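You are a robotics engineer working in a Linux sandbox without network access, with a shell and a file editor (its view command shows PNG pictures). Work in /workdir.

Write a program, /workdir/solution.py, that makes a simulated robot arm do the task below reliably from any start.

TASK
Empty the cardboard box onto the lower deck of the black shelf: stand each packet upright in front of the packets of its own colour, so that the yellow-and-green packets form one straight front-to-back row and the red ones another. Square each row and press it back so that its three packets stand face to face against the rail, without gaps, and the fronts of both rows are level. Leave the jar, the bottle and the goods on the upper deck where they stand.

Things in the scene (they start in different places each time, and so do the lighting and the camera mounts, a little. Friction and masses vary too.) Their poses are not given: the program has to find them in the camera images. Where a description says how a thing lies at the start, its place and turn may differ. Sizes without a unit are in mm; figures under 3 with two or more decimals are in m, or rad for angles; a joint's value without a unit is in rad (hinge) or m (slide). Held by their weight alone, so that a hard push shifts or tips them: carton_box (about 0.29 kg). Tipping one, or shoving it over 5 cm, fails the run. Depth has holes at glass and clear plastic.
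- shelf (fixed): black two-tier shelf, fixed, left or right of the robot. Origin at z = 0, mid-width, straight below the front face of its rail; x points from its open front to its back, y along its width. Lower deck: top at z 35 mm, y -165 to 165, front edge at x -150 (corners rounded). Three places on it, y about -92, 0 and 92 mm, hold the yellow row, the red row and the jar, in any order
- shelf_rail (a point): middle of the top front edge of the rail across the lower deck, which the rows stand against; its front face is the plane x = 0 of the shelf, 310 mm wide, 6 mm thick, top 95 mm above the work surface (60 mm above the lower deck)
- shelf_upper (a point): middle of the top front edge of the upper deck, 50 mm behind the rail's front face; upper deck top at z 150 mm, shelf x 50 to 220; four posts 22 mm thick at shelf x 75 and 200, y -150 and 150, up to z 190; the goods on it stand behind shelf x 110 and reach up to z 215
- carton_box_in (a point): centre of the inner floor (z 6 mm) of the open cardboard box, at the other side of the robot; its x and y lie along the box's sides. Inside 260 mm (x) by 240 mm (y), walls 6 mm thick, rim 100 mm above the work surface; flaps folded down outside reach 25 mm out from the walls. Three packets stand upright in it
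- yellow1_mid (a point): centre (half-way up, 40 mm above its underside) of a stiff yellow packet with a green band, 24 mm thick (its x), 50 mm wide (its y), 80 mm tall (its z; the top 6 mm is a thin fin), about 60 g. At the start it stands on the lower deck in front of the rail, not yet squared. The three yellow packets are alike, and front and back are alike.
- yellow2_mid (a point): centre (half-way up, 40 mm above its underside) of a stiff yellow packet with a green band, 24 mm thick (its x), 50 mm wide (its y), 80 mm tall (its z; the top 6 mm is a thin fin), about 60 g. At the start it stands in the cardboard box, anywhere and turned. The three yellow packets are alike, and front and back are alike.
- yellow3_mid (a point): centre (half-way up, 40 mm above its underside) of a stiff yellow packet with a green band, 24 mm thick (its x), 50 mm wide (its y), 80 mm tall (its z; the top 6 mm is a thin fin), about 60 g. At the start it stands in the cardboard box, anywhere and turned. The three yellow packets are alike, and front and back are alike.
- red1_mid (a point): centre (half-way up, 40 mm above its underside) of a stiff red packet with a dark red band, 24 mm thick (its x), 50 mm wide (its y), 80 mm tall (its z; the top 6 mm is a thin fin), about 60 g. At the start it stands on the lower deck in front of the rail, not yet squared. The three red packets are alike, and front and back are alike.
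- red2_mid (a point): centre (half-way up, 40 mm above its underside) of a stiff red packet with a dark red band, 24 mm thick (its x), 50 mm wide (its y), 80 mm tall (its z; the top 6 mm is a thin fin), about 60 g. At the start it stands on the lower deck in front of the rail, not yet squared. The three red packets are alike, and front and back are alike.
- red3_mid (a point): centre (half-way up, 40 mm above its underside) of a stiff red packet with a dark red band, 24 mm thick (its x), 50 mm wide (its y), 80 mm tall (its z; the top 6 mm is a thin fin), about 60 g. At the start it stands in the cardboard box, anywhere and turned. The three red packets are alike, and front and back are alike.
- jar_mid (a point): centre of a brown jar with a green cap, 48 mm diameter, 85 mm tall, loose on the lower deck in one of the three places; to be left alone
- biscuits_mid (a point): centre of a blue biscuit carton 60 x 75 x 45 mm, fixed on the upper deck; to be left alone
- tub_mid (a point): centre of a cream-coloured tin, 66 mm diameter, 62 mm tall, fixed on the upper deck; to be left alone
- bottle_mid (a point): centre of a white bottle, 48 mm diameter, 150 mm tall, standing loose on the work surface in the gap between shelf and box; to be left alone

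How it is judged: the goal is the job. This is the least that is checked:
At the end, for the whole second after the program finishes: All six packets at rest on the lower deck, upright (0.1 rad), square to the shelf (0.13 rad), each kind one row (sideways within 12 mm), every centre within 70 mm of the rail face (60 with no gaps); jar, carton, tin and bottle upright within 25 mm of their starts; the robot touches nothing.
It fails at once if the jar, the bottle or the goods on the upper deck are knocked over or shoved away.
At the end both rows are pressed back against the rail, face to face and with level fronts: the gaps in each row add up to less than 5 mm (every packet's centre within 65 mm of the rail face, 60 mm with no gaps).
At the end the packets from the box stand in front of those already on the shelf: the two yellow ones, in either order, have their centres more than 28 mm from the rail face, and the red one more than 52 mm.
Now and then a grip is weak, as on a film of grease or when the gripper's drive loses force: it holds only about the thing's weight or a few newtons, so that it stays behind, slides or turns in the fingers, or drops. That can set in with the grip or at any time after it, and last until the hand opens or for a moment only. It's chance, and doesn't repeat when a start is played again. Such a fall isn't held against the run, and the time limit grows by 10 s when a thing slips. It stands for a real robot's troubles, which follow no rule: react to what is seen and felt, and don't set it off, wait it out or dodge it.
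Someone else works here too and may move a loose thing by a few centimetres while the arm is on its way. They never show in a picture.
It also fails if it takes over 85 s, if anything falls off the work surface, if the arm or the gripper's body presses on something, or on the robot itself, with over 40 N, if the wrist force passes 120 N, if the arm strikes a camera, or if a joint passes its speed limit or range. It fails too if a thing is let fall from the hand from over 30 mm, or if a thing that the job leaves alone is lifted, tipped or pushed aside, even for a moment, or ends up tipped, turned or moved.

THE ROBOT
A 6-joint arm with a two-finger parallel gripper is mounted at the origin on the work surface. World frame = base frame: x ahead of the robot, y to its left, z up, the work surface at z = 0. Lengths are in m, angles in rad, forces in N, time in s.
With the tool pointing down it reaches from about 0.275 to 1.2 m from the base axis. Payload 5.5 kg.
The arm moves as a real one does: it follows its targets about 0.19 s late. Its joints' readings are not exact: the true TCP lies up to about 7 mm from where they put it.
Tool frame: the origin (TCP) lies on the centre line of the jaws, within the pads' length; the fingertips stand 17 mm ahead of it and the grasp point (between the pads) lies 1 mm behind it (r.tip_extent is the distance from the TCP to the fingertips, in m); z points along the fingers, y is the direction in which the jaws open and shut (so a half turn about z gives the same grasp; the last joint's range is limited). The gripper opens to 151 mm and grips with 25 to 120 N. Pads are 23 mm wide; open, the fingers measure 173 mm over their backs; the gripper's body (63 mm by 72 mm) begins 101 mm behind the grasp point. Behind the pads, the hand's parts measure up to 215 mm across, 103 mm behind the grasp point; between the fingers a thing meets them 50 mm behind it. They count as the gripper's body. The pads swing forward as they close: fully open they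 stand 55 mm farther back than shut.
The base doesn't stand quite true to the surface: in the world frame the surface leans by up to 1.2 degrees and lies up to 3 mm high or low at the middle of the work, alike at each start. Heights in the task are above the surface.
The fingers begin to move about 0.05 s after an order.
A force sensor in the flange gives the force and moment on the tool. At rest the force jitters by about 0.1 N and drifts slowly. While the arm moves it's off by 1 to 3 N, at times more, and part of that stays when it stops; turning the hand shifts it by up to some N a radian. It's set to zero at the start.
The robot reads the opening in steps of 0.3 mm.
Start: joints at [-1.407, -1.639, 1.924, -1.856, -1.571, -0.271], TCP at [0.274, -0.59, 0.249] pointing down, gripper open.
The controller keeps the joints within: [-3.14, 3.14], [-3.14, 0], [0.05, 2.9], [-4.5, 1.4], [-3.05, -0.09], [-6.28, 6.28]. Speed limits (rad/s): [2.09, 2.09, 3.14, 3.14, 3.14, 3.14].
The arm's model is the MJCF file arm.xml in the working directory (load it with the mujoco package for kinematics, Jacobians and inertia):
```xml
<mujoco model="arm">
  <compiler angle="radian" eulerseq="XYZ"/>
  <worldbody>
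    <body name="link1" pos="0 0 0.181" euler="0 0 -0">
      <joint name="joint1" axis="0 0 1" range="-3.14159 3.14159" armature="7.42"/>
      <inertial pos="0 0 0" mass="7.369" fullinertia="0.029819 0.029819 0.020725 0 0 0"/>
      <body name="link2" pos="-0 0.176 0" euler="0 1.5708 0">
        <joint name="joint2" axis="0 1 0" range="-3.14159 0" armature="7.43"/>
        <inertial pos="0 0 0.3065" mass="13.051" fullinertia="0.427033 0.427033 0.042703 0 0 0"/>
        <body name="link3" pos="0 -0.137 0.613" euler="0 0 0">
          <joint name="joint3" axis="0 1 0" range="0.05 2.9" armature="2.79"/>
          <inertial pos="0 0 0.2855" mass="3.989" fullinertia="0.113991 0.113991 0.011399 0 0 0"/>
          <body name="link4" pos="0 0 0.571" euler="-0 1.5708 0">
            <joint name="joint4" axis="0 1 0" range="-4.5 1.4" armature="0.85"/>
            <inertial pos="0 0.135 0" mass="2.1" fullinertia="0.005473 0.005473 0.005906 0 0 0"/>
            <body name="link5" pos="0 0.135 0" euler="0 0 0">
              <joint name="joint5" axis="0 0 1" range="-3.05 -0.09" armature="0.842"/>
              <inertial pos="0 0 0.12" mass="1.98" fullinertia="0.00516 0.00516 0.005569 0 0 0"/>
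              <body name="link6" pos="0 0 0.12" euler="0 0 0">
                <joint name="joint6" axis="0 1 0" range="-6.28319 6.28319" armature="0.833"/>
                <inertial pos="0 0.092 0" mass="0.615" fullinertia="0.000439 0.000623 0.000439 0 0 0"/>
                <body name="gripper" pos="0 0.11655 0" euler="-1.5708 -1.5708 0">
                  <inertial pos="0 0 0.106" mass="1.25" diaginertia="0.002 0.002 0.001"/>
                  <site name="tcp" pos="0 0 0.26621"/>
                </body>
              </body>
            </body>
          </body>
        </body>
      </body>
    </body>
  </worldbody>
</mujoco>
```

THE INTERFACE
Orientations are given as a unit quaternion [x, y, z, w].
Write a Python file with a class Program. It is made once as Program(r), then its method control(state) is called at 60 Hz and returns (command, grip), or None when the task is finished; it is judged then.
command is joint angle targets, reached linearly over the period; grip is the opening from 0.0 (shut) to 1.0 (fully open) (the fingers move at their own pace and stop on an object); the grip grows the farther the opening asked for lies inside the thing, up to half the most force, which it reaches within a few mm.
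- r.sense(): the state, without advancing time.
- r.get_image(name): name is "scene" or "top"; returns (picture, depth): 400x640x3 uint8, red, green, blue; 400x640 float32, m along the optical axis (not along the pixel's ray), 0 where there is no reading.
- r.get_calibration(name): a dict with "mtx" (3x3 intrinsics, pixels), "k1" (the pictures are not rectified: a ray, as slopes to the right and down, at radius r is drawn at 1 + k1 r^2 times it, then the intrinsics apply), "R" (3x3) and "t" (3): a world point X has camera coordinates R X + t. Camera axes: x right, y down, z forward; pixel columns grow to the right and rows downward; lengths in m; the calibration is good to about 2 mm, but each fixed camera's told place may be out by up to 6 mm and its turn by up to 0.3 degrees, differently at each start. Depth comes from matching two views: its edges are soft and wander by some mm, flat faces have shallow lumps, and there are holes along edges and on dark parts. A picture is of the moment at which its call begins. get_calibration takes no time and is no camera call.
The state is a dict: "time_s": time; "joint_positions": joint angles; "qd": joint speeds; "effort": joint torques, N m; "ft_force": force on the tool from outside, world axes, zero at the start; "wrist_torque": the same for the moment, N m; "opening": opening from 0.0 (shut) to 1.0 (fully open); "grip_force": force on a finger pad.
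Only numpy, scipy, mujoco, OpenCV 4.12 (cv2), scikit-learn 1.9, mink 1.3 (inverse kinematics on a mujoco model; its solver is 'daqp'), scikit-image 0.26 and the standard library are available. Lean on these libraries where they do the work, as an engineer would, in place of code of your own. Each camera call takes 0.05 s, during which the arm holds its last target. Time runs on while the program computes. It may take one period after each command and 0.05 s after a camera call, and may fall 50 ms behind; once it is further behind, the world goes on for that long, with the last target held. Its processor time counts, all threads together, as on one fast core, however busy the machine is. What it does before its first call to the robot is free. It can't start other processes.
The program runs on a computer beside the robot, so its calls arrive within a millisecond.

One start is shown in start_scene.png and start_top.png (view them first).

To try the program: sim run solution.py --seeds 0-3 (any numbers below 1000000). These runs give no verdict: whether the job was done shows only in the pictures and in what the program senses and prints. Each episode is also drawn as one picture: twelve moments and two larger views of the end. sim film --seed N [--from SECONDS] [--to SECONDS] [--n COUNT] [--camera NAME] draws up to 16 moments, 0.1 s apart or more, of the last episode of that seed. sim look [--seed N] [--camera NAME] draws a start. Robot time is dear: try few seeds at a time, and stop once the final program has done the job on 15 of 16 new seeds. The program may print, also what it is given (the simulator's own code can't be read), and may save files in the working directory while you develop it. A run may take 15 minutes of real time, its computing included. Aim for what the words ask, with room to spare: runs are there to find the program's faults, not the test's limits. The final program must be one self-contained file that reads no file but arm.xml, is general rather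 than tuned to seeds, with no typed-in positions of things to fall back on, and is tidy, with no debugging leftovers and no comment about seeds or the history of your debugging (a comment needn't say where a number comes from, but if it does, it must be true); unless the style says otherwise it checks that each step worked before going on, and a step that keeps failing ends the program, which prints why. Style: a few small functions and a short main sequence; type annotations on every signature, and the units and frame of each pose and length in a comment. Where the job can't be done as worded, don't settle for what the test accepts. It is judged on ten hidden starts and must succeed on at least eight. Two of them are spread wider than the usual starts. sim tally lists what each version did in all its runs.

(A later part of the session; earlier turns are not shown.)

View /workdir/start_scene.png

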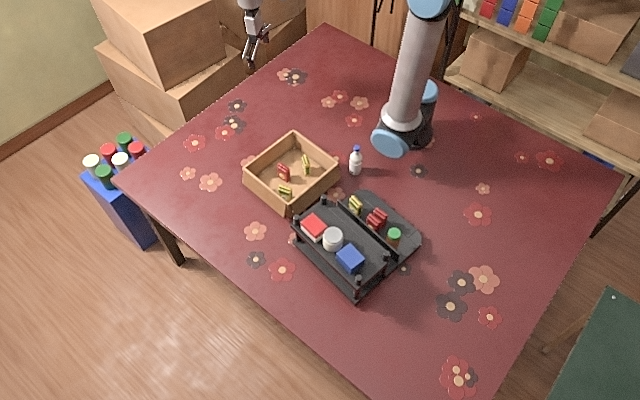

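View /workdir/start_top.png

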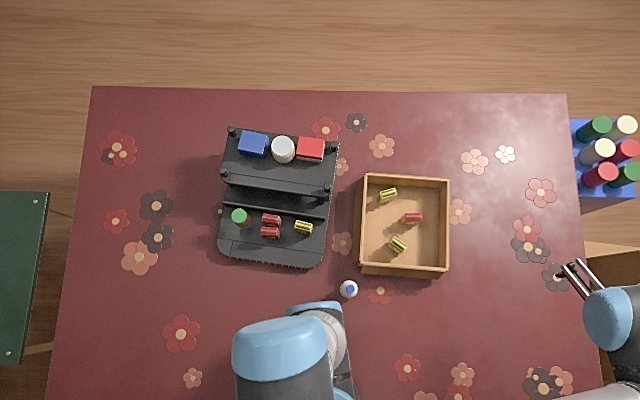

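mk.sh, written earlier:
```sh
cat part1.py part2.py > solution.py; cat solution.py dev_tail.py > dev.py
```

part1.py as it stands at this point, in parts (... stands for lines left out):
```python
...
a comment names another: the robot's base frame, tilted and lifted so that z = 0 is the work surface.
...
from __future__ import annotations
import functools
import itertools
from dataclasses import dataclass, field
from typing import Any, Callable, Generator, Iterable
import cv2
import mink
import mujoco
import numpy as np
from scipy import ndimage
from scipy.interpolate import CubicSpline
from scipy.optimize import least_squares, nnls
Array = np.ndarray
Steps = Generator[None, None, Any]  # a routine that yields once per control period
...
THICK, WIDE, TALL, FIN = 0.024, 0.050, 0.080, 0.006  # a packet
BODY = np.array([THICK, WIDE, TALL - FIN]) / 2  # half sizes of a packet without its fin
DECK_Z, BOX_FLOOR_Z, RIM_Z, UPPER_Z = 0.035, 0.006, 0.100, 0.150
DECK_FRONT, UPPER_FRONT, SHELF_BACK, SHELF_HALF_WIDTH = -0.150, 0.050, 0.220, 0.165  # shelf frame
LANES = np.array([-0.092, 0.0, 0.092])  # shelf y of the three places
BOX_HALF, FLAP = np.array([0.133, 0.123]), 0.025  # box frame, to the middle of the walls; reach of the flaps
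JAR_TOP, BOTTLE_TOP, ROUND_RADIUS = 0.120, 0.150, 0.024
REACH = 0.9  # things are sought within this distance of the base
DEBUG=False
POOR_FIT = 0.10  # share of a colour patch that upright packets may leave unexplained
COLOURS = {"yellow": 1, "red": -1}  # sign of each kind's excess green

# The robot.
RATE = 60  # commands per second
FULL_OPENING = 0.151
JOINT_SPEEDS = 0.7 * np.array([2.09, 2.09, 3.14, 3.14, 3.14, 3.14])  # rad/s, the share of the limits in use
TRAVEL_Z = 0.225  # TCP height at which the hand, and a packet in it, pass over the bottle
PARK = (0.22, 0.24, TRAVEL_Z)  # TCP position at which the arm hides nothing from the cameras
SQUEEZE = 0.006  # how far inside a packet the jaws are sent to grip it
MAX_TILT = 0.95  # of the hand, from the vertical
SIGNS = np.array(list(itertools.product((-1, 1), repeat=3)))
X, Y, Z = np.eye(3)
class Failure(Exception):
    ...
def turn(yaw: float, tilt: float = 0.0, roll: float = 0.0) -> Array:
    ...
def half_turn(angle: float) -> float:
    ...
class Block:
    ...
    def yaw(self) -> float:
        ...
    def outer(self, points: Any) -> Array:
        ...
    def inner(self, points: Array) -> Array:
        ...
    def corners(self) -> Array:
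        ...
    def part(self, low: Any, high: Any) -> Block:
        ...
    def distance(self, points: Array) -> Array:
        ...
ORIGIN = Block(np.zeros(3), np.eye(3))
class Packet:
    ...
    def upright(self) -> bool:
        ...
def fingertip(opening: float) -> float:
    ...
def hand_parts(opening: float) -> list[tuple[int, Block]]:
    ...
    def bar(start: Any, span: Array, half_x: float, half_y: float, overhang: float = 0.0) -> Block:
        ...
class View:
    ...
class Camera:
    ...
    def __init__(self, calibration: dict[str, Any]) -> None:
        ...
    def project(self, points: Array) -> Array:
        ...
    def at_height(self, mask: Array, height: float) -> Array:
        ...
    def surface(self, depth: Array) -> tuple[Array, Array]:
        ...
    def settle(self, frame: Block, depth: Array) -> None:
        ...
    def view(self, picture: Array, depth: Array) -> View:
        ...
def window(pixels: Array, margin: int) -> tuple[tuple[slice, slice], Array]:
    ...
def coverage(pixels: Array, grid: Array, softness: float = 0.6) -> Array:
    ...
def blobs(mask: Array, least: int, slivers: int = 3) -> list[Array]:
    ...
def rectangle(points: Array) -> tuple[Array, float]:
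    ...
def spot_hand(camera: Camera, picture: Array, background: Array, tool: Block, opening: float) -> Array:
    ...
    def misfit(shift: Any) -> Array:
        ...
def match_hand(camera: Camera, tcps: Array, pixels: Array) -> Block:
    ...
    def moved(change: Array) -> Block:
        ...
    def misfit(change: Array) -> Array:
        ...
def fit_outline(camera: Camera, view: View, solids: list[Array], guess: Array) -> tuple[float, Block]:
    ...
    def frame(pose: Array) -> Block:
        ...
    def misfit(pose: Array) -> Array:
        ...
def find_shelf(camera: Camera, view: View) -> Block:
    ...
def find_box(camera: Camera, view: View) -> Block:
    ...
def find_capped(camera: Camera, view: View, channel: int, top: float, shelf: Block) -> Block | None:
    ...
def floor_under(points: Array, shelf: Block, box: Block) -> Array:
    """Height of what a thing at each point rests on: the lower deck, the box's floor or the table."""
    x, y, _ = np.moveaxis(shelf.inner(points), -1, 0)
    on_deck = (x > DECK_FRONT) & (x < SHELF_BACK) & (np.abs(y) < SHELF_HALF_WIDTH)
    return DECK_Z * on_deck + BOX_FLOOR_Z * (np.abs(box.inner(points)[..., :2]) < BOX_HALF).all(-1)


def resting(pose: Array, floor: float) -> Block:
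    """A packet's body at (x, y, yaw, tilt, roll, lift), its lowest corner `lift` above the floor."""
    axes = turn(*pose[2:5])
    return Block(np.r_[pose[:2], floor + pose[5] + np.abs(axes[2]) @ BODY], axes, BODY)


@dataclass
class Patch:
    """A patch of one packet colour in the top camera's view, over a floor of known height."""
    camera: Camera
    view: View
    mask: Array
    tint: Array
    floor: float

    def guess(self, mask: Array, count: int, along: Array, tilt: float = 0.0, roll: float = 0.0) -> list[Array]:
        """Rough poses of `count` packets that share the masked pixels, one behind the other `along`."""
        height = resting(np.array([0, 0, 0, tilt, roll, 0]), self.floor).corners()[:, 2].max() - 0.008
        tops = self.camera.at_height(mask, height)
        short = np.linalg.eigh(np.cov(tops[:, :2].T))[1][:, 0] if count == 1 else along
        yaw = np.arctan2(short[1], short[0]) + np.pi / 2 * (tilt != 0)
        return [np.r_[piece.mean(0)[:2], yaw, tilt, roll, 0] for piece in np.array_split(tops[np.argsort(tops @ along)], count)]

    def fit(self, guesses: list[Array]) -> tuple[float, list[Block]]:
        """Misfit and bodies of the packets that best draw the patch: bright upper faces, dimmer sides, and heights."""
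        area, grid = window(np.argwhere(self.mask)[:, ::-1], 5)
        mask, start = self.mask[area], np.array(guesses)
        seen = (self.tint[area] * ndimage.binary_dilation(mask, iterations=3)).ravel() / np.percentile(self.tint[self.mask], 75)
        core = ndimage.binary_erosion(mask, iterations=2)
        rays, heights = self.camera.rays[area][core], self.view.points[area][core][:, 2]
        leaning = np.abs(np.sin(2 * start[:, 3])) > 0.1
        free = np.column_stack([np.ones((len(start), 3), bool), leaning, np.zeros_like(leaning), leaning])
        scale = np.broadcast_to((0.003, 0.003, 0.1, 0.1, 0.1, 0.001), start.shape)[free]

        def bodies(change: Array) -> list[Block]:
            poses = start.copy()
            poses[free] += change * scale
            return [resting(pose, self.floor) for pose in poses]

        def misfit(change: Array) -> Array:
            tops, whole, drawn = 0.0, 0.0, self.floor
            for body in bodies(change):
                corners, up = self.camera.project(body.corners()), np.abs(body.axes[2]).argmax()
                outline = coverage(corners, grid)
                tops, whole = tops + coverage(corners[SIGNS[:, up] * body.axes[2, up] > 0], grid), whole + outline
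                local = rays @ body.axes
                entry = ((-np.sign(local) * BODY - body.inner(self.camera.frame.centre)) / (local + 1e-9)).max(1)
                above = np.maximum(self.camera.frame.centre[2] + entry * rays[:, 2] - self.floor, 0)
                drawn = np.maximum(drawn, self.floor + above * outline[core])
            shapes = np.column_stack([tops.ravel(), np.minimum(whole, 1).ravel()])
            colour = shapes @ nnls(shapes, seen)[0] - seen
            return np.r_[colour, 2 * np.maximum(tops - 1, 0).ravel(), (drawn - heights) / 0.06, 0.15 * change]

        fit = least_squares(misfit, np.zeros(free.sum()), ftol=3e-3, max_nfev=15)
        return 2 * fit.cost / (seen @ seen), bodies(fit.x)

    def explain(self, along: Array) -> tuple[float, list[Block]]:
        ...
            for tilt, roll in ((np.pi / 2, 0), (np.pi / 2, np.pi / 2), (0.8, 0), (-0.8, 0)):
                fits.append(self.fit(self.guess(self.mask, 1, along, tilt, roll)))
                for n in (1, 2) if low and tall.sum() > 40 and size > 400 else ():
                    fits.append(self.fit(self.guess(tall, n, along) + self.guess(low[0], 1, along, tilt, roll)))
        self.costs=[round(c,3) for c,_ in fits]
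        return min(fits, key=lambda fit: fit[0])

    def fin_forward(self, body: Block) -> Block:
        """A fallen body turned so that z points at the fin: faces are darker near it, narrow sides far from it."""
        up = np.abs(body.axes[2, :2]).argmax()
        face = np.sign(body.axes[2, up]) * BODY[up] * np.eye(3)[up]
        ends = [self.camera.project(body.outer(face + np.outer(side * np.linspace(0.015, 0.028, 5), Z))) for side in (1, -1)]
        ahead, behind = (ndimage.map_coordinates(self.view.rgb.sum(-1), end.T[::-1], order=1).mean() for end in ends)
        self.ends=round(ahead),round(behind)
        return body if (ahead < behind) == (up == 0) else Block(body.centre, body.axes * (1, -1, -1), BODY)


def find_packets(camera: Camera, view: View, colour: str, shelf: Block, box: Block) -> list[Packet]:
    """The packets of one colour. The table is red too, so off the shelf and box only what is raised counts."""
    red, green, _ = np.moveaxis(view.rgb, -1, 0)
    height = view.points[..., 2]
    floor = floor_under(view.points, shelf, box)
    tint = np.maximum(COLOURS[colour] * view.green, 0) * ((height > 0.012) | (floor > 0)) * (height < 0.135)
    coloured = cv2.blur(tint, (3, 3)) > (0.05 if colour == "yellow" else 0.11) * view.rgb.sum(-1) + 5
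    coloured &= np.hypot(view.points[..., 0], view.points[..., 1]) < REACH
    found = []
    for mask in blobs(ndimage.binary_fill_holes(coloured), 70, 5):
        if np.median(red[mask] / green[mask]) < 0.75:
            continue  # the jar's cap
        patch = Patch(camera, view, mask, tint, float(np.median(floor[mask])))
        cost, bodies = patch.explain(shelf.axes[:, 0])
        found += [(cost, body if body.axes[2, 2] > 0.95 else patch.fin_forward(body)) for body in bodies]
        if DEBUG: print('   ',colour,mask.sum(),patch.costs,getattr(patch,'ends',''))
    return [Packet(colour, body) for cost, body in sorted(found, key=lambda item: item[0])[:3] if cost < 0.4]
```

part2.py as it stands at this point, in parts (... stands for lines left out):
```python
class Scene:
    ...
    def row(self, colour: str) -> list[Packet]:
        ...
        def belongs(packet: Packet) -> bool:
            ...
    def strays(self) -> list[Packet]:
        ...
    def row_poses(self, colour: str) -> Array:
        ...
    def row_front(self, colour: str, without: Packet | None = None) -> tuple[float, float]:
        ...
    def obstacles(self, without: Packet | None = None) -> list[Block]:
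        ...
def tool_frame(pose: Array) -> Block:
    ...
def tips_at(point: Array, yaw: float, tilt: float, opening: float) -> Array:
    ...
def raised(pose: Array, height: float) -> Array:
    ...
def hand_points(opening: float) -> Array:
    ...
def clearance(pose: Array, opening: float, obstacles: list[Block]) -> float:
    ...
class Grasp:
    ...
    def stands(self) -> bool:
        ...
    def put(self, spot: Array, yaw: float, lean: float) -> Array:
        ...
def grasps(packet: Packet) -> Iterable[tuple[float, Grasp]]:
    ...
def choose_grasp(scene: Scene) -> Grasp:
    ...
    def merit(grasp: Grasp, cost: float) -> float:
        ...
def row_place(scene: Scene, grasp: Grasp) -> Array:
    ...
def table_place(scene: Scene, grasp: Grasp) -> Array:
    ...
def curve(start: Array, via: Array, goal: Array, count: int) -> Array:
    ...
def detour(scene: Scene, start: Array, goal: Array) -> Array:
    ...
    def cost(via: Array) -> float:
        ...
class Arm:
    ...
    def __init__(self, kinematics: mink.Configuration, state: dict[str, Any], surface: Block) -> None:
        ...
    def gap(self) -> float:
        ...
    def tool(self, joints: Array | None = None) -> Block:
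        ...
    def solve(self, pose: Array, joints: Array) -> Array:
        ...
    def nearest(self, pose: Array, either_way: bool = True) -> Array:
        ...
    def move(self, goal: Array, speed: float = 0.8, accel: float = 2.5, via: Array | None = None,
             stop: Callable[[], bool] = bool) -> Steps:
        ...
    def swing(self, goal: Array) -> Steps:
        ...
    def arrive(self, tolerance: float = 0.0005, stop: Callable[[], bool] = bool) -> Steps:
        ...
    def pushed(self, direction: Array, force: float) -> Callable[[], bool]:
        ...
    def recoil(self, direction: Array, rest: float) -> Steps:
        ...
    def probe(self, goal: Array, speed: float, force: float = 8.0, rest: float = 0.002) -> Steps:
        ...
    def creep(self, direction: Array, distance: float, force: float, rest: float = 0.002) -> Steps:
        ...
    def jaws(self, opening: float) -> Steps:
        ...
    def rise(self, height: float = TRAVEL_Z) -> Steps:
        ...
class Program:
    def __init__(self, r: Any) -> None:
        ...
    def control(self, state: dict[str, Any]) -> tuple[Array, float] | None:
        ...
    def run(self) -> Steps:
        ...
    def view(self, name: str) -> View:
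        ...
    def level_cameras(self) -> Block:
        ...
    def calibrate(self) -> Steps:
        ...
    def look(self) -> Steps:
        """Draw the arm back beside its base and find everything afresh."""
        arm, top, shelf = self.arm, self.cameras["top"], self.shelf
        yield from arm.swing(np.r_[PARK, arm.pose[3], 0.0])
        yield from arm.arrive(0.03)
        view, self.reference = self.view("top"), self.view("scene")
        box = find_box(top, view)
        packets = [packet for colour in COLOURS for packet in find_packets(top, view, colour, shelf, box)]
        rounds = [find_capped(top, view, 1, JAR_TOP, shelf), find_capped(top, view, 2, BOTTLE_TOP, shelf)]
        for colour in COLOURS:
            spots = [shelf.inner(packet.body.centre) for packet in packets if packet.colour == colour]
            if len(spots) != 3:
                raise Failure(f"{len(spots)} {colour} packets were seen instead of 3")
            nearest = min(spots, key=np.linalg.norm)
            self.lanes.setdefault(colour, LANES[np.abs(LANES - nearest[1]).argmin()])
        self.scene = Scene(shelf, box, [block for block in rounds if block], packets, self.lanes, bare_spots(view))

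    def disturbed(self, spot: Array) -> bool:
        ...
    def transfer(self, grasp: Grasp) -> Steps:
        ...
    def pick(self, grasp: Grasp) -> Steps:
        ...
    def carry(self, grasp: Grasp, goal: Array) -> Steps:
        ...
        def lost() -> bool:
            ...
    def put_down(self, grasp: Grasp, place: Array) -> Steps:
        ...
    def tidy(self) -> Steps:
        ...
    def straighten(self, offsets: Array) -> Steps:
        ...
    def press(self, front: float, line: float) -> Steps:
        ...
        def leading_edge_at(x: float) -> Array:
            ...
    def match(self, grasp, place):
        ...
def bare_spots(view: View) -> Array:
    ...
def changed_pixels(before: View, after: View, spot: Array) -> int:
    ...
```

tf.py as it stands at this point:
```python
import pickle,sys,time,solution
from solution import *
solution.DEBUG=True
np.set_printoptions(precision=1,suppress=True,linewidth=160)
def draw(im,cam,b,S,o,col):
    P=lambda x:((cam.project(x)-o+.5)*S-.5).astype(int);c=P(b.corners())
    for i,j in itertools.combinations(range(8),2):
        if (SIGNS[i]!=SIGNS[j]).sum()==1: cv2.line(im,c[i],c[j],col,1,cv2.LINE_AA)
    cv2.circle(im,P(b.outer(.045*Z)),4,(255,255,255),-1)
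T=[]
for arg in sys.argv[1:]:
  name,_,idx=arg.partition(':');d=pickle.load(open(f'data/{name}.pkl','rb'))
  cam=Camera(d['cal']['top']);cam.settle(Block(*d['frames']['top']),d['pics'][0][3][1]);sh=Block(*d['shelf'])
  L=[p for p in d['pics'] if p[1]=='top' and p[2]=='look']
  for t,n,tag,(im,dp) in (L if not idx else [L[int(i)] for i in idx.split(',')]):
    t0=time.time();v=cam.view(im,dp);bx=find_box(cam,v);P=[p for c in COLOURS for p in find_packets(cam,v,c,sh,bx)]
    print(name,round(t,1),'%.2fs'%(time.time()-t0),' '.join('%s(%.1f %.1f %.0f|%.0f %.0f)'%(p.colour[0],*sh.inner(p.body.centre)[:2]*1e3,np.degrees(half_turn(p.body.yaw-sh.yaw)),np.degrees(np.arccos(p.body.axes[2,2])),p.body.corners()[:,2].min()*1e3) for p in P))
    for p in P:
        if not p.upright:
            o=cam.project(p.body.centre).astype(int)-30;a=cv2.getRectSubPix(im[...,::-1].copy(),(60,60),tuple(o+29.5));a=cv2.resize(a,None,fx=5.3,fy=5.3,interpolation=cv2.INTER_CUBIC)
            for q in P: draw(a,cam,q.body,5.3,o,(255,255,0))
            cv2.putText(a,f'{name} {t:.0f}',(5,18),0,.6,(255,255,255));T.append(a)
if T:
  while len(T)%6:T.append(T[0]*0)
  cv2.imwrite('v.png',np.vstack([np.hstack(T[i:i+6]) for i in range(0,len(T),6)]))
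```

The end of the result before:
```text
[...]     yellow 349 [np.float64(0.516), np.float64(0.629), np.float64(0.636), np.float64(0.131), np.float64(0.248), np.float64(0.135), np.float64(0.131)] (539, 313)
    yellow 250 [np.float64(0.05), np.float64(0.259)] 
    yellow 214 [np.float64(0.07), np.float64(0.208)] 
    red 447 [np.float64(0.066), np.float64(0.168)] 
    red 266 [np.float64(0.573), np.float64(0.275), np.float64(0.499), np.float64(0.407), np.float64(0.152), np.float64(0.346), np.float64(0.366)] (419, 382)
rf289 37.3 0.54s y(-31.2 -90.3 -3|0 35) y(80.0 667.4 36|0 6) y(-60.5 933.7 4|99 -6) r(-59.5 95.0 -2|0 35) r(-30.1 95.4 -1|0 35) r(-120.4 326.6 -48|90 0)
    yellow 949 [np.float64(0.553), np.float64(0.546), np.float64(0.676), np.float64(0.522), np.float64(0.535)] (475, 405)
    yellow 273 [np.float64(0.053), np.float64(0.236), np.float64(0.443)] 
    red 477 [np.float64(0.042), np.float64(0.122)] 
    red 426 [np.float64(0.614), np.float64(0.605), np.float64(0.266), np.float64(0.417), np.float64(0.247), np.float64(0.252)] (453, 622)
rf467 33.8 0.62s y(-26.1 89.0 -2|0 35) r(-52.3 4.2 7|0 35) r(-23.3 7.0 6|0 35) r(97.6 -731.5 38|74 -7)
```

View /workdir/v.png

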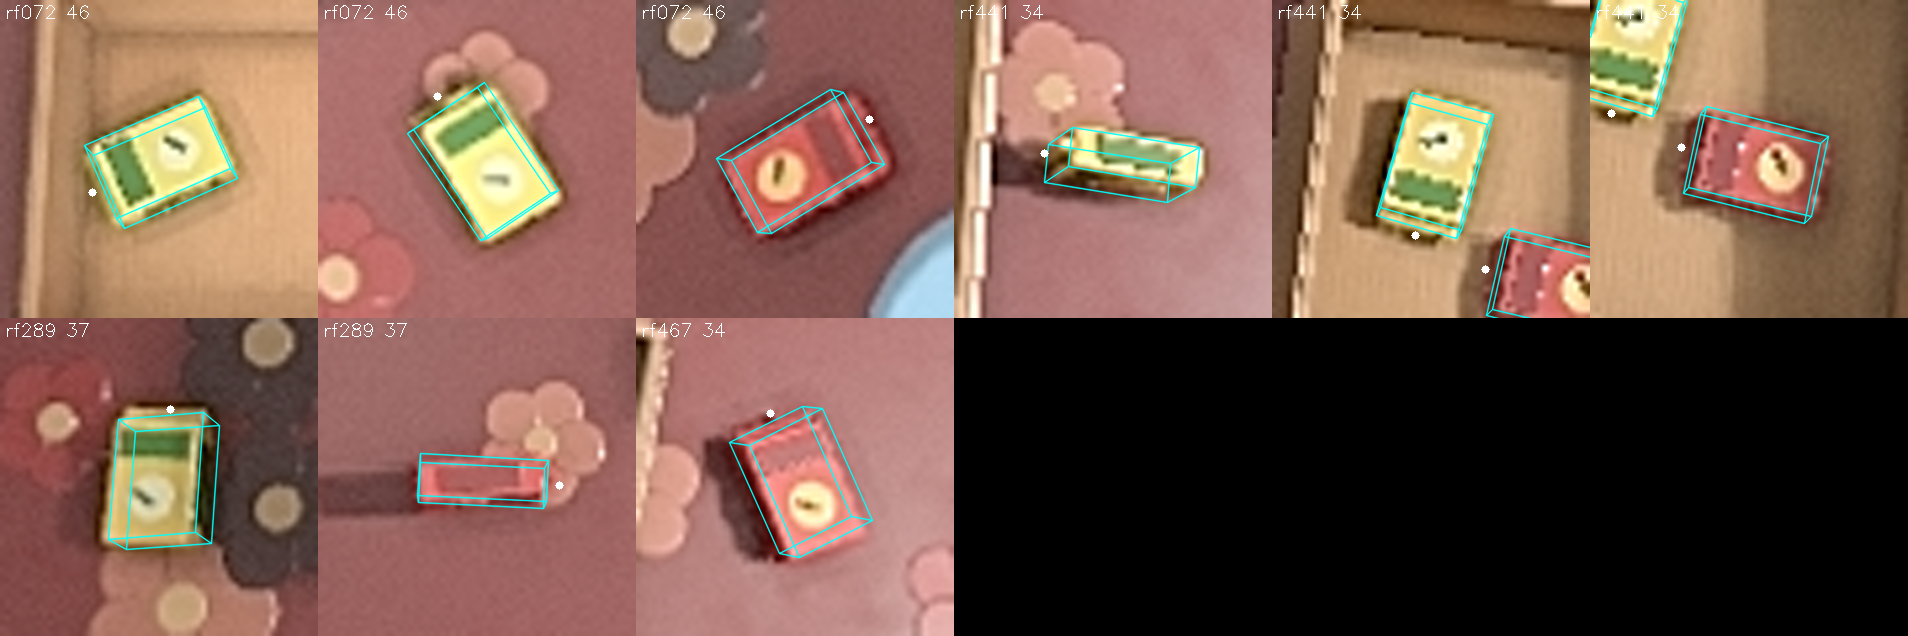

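```bash
cd /workdir; python - <<'E'
s=open('part1.py').read()
a=s.index("    def guess(self"); b=s.index("    def fin_forward")
s=s[:a]+'''    def guess(self, mask: Array, count: int, tilt: float = 0.0, roll: float = 0.0) -> list[Array]:
        """Rough poses of `count` packets that share the masked pixels; several upright ones form a row."""
        def long_axis(points: Array) -> Array:
            return np.r_[np.linalg.eigh(np.cov(points[:, :2].T))[1][:, 1], 0]

        height = resting(np.array([0, 0, 0, tilt, roll, 0]), self.floor).corners()[:, 2].max() - 0.008
        tops = self.camera.at_height(mask, height)
        in_row = tilt == 0 and self.floor == DECK_Z and (count > 1 or mask.sum() > 280)
        poses = []
        for piece in np.array_split(tops[np.argsort(tops @ (self.back if in_row else long_axis(tops)))], count):
            heading = self.back if in_row else long_axis(piece) if tilt else np.cross(long_axis(piece), Z)
            poses.append(np.r_[piece.mean(0)[:2], np.arctan2(heading[1], heading[0]), tilt, roll, 0])
        return poses

    def fit(self, guesses: list[Array]) -> tuple[float, list[Block]]:
        """Misfit and bodies of the packets that best draw the patch: bright upper faces over dimmer sides.

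        Depth is too soft to place an upright packet, so it steers only the fit of fallen ones.
        """
        area, grid = window(np.argwhere(self.mask)[:, ::-1], 5)
        mask, start = self.mask[area], np.array(guesses)
        core, fallen = ndimage.binary_erosion(mask, iterations=2), start[:, 3].any()
        seen = self.tint[area] * ndimage.binary_dilation(mask, iterations=3) / np.percentile(self.tint[self.mask], 75)
        seen = (ndimage.grey_closing(seen, 11) if fallen else seen).ravel()  # closing paints over the label
        rays, heights = self.camera.rays[area][core], self.view.points[area][core][:, 2]
        leaning = np.abs(np.sin(2 * start[:, 3])) > 0.1
        free = np.column_stack([np.ones((len(start), 3), bool), leaning, np.zeros((len(start), 2), bool)])
        scale = np.broadcast_to((0.003, 0.003, 0.1, 0.1, 0, 0), start.shape)[free]

        def bodies(change: Array) -> list[Block]:
            poses = start.copy()
            poses[free] += change * scale
            return [resting(pose, self.floor) for pose in poses]

        def misfit(change: Array, weight: float) -> Array:
            tops, whole, drawn = 0.0, 0.0, 0.0
            for body in bodies(change):
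                corners, up = self.camera.project(body.corners()), np.abs(body.axes[2]).argmax()
                outline = coverage(corners, grid)
                tops, whole = tops + coverage(corners[SIGNS[:, up] * body.axes[2, up] > 0], grid), whole + outline
                local = rays @ body.axes
                entry = ((-np.sign(local) * BODY - body.inner(self.camera.frame.centre)) / (local + 1e-9)).max(1)
                drawn = np.maximum(drawn, (self.camera.frame.centre[2] + entry * rays[:, 2] - self.floor) * outline[core])
            shapes = np.column_stack([tops.ravel(), np.minimum(whole, 1).ravel()])
            colour, overlap = shapes @ nnls(shapes, seen)[0] - seen, 2 * np.maximum(tops - 1, 0).ravel()
            return np.r_[colour, overlap, weight * (self.floor + drawn - heights) / 0.05, 0.15 * change]

        best = least_squares(misfit, np.zeros(free.sum()), args=(float(fallen),), ftol=2e-3, max_nfev=15).x
        return (misfit(best, 1.0)**2).sum() / (seen @ seen) + 0.04 * leaning.any(), bodies(best)

    def explain(self) -> tuple[float, list[Block]]:
        """The best fit of up to three upright packets or, if that is poor, of arrangements with fallen ones."""
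        size, tall = self.mask.sum(), self.mask & (self.view.points[..., 2] > self.floor + 0.060)
        counts = [n for n in (1, 2, 3) if 130 * (n - 1) < size < 200 + 220 * n and tall.sum() > 15]
        fits = [self.fit(self.guess(self.mask, n)) for n in counts]
        if min((cost for cost, _ in fits), default=1.0) > POOR_FIT:
            low = blobs(self.mask & ~ndimage.binary_dilation(tall, iterations=3), 40)
            for tilt, roll in ((np.pi / 2, 0), (np.pi / 2, np.pi / 2), (0.8, 0), (-0.8, 0)):
                fits += [self.fit(self.guess(self.mask, n, tilt, roll)) for n in (1, 2) if size > 600 * (n - 1)]
                if low and tall.sum() > 40:
                    fits += [self.fit(self.guess(tall, n) + self.guess(low[0], 1, tilt, roll)) for n in (1, 2) if size > 300 * n]
        self.costs=[round(float(c),3) for c,_ in fits]
        return min(fits, key=lambda fit: fit[0])

'''+s[b:]
s=s.replace('''    floor: float

    def guess''','''    floor: float
    back: Array  # the direction of the rows

    def guess''')
s=s.replace("(x, y, yaw, tilt, roll, lift), its lowest corner `lift` above the floor","(x, y, yaw, tilt, roll), touching the floor").replace("floor + pose[5] + np.abs","floor + np.abs").replace("turn(*pose[2:5])","turn(*pose[2:])").replace("tilt, roll, 0])","tilt, roll])").replace("np.zeros((len(start), 2), bool)","np.zeros_like(leaning)").replace("0.1, 0.1, 0, 0)","0.1, 0.1, 0)")
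s=s.replace("np.linspace(0.015, 0.028, 5)","np.linspace(0.014, 0.024, 5) + side * 0.007 * up")
a=s.index("def find_packets")
s=s[:a]+'''def find_packets(camera: Camera, view: View, shelf: Block, box: Block, jar: Block | None) -> list[Packet]:
    """All packets in view. The table is red too, so off the shelf and the box only what is raised counts."""
    x, y, height = np.moveaxis(view.points, -1, 0)
    floor = floor_under(view.points, shelf, box)
    possible = ((height > 0.012) | (floor > 0)) & (height < 0.135) & (np.hypot(x, y) < REACH)
    packets = []
    for colour, (sign, share) in COLOURS.items():
        tint = np.maximum(sign * view.green, 0) * possible
        found = []
        for mask in blobs(ndimage.binary_fill_holes(cv2.blur(tint, (3, 3)) > share * view.rgb.sum(-1) + 5), 70, 5):
            if jar is None or jar.distance(camera.at_height(mask, JAR_TOP).mean(0)) > 0.005:
                patch = Patch(camera, view, mask, tint, float(np.median(floor[mask])), shelf.axes[:, 0])
                cost, bodies = patch.explain()
                found += [(cost, body if body.axes[2, 2] > 0.95 else patch.fin_forward(body)) for body in bodies]
                if DEBUG: print('   ',colour,mask.sum(),patch.costs,getattr(patch,'ends',''))
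        packets += [Packet(colour, body) for cost, body in sorted(found, key=lambda item: item[0])[:3] if cost < 0.4]
    return packets
'''
s=s.replace('''COLOURS = {"yellow": 1, "red": -1}  # sign of each kind's excess green''','''COLOURS = {"yellow": (1, 0.05), "red": (-1, 0.11)}  # sign and least share of each kind's excess green''').replace("POOR_FIT = 0.10","POOR_FIT = 0.14")
open('part1.py','w').write(s)
s=open('part2.py').read()
s=s.replace('''        packets = [packet for colour in COLOURS for packet in find_packets(top, view, colour, shelf, box)]
''','').replace('''BOTTLE_TOP, shelf)]
''','''BOTTLE_TOP, shelf)]
        packets = find_packets(top, view, shelf, box, rounds[0])
''')
open('part2.py','w').write(s)
E
sed -i 's/P=\[p for c in COLOURS for p in find_packets(cam,v,c,sh,bx)\]/P=find_packets(cam,v,sh,bx,find_capped(cam,v,1,JAR_TOP,sh))/' tf.py
sh mk.sh; export OMP_NUM_THREADS=1; python tf.py r387 rf072:0,-1 rf441:0,1,-1 rf289:0,-2,-1 rf467;  python - <<'E'
import pickle,cv2,numpy as np
d=pickle.load(open('data/rf467.pkl','rb'));L=[p for p in d['pics'] if p[1]=='top' and p[2]=='look']
cv2.imwrite('w.png',np.hstack([cv2.resize(p[3][0][100:400,140:560,::-1],None,fx=2,fy=2,interpolation=2) for p in L[-2:]]))
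E
```

View /workdir/v.png

View /workdir/w.png

```text
    yellow 299 [0.119, 0.396, 0.592] 
    yellow 198 [0.133, 0.439] 
    yellow 193 [0.029, 0.317] 
    red 506 [0.074, 0.184] 
    red 127 [0.07] 
r387 8.9 0.32s y(-62.5 -522.4 23|0 6) y(-28.4 -3.3 7|0 35) y(84.2 -535.1 72|0 6) r(32.5 -455.6 83|0 6) r(-61.8 -90.5 3|0 35) r(-29.1 -90.6 3|0 35)
    yellow 570 [0.127, 0.364] 
    yellow 197 [0.131, 0.423] 
    red 493 [0.06, 0.156] 
    red 127 [0.059] 
r387 19.6 0.24s y(-59.5 -3.5 -5|0 35) y(-28.4 -3.1 7|0 35) y(84.3 -535.1 72|0 6) r(32.5 -455.6 83|0 6) r(-61.7 -90.6 3|0 35) r(-29.2 -90.6 3|0 35)
    yellow 566 [0.116, 0.337] 
    yellow 204 [0.106, 0.394] 
    red 685 [0.055] 
r387 30.4 0.20s y(84.1 -535.0 72|0 6) y(-59.5 -3.5 -4|0 35) y(-28.4 -3.2 7|0 35) r(-89.8 -90.6 -0|0 35) r(-63.0 -91.0 -1|0 35) r(-29.0 -90.5 3|0 35)
    yellow 834 [0.091] 
    red 690 [0.055] 
r387 42.4 0.15s y(-89.2 -3.3 -1|0 35) y(-61.0 -3.7 -6|0 35) y(-28.4 -3.1 7|0 35) r(-89.6 -90.7 -0|0 35) r(-62.8 -91.0 -2|0 35) r(-28.9 -90.4 3|0 35)
    yellow 762 [0.089] 
    red 590 [0.235, 0.043] 
r387 55.8 0.19s y(-58.5 -3.6 0|0 35) y(-34.5 -3.0 0|0 35) y(-10.1 -4.2 -1|0 35) r(-57.1 -90.5 -1|0 35) r(-33.2 -92.2 -1|0 35) r(-9.3 -91.0 -1|0 35)
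    yellow 351 [0.149, 0.461, 0.617, 0.526, 0.322, 0.32, 0.269, 0.388, 0.333, 0.356, 0.364] 
    yellow 230 [0.087, 0.25] 
    yellow 207 [0.161, 0.373, 0.605, 0.214, 0.533, 0.429] 
    red 460 [0.133, 0.202] 
    red 139 [0.048, 0.186] 
rf072 9.6 0.49s y(-37.6 432.9 16|0 6) y(-33.4 -92.2 -2|0 35) y(96.7 422.7 -68|0 6) r(22.4 336.0 -66|0 6) r(-59.9 0.0 3|0 35) r(-22.4 -3.4 -4|0 35)
    yellow 479 [0.105, 0.327, 0.15, 0.149] (351, 592)
    yellow 412 [0.119, 0.389, 0.162, 0.162] (650, 398)
    yellow 352 [0.12, 0.384, 0.546] 
    red 461 [0.116, 0.177] 
    red 432 [0.17, 0.435, 0.213, 0.214] (519, 321)
rf072 46.4 0.36s y(80.8 442.7 -72|90 6) y(-262.4 -42.7 25|90 0) y(-33.4 -92.2 -2|0 35) r(-59.8 0.0 3|0 35) r(-22.4 -3.4 -4|0 35) r(-163.6 660.8 -64|90 0)
    yellow 258 [0.049, 0.275] 
    yellow 178 [0.06, 0.228] 
    yellow 165 [0.053, 0.296] 
    red 444 [0.049, 0.161] 
    red 150 [0.14, 0.345, 0.321, 0.259, 0.26, 0.23] 
rf441 8.1 0.29s y(-25.4 -1.1 -3|0 35) y(31.5 -477.6 -7|0 6) y(117.2 -490.4 -12|0 6) r(-59.0 -92.4 4|0 35) r(-26.1 -91.7 7|0 35) r(-0.4 -592.7 81|0 6)
    yellow 262 [0.061, 0.277, 0.467] 
    yellow 181 [0.366, 0.177, 0.384, 0.338] (491, 636)
    yellow 172 [0.066, 0.25] 
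    red 439 [0.054, 0.16] 
    red 153 [0.175, 0.37, 0.311, 0.267, 0.26, 0.235] 
rf441 18.3 0.37s y(-25.4 -1.1 -3|0 35) y(117.1 -490.3 -12|0 6) y(33.5 -761.3 -61|90 0) r(-59.1 -92.4 3|0 35) r(-26.1 -91.7 7|0 35) r(-0.3 -592.6 81|0 6)
    yellow 441 [0.12, 0.477, 0.164, 0.164] (373, 605)
    yellow 254 [0.053, 0.233] 
    yellow 185 [0.367, 0.189, 0.382, 0.343] (507, 625)
    red 452 [0.149, 0.452, 0.193, 0.193] (374, 497)
    red 442 [0.064, 0.176] 
rf441 34.5 0.31s y(-25.4 -1.2 -3|0 35) y(83.3 -481.4 -18|90 6) y(33.9 -760.2 -62|90 0) r(-59.1 -92.3 3|0 35) r(-26.0 -91.8 7|0 35) r(11.2 -554.7 71|90 6)
    yellow 255 [0.048, 0.291] 
    yellow 221 [0.067, 0.172] 
    yellow 202 [0.074, 0.244] 
    red 448 [0.126, 0.2] 
    red 159 [0.043, 0.203] 
rf289 11.0 0.25s y(-31.0 -89.6 -2|0 35) y(78.8 666.7 37|0 6) y(19.5 643.1 -4|0 6) r(-63.8 681.7 3|0 6) r(-60.6 95.6 2|0 35) r(-28.8 95.6 -3|0 35)
    yellow 363 [0.202, 0.366, 0.243, 0.245] (536, 315)
    yellow 243 [0.051, 0.246] 
    yellow 219 [0.096, 0.203] 
    red 447 [0.118, 0.195] 
    red 284 [0.306, 0.411, 0.28, 0.269] (362, 336)
rf289 30.1 0.30s y(-30.9 -89.6 -2|0 35) y(78.7 666.6 37|0 6) y(-63.0 934.5 -8|90 0) r(-60.7 95.6 2|0 35) r(-28.9 95.5 -3|0 35) r(-122.2 327.5 -64|114 0)
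    yellow 349 [0.168, 0.307, 0.206, 0.208] (527, 361)
    yellow 250 [0.063, 0.291] 
    yellow 214 [0.095, 0.2] 
    red 447 [0.106, 0.211] 
    red 266 [0.294, 0.408, 0.279, 0.285] (375, 283)
rf289 37.3 0.30s y(-30.9 -89.7 -1|0 35) y(78.1 665.7 37|0 6) y(-65.1 945.0 1|90 0) r(-60.7 95.5 2|0 35) r(-28.9 95.5 -3|0 35) r(-122.3 324.5 70|112 0)
    yellow 274 [0.177, 0.447, 0.644, 0.64, 0.268, 0.403, 0.375] 
    yellow 188 [0.268, 0.438, 0.479, 0.292, 0.374, 0.327] 
    yellow 166 [0.06, 0.271] 
    red 477 [0.067, 0.144] 
    red 161 [0.043, 0.187] 
rf467 8.0 0.43s y(-54.1 -449.9 26|0 6) y(-25.8 89.9 -1|0 35) y(18.6 -503.3 86|0 6) r(91.6 -470.5 28|0 6) r(-54.2 2.9 5|0 35) r(-23.2 5.1 7|0 35)
    yellow 478 [0.128, 0.42, 0.172, 0.173] (648, 380)
    yellow 276 [0.124, 0.348, 0.534] 
    yellow 181 [0.096, 0.275] 
    red 478 [0.044, 0.123] 
    red 160 [0.051, 0.196] 
rf467 15.8 0.36s y(19.2 -503.2 86|0 6) y(-25.8 89.8 -1|0 35) y(-22.5 -436.4 30|90 6) r(-54.3 2.9 5|0 35) r(-23.2 4.9 7|0 35) r(91.5 -470.5 28|0 6)
    yellow 941 [0.525, 0.105, 0.738, 0.357, 0.561, 0.133, 0.538, 0.135] (644, 386)
    yellow 263 [0.101, 0.307, 0.5] 
    red 477 [0.082, 0.172] 
    red 147 [0.046, 0.194] 
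rf467 23.8 0.53s y(-25.9 89.8 -1|0 35) y(36.6 -467.3 72|90 6) y(-22.1 -437.3 25|90 6) r(91.3 -470.4 28|0 6) r(-54.2 2.9 5|0 35) r(-23.2 5.1 8|0 35)
    yellow 949 [0.531, 0.107, 0.732, 0.368, 0.567, 0.133, 0.546, 0.138] (642, 382)
    yellow 273 [0.063, 0.261, 0.457] 
    red 477 [0.071, 0.161] 
    red 426 [0.2, 0.342, 0.228, 0.226] (642, 452)
rf467 33.8 0.54s y(-25.8 89.8 -1|0 35) y(37.5 -466.9 70|90 6) y(-21.6 -437.2 24|90 6) r(-54.3 2.9 5|0 35) r(-23.2 5.0 6|0 35) r(96.2 -733.1 38|90 0)
```

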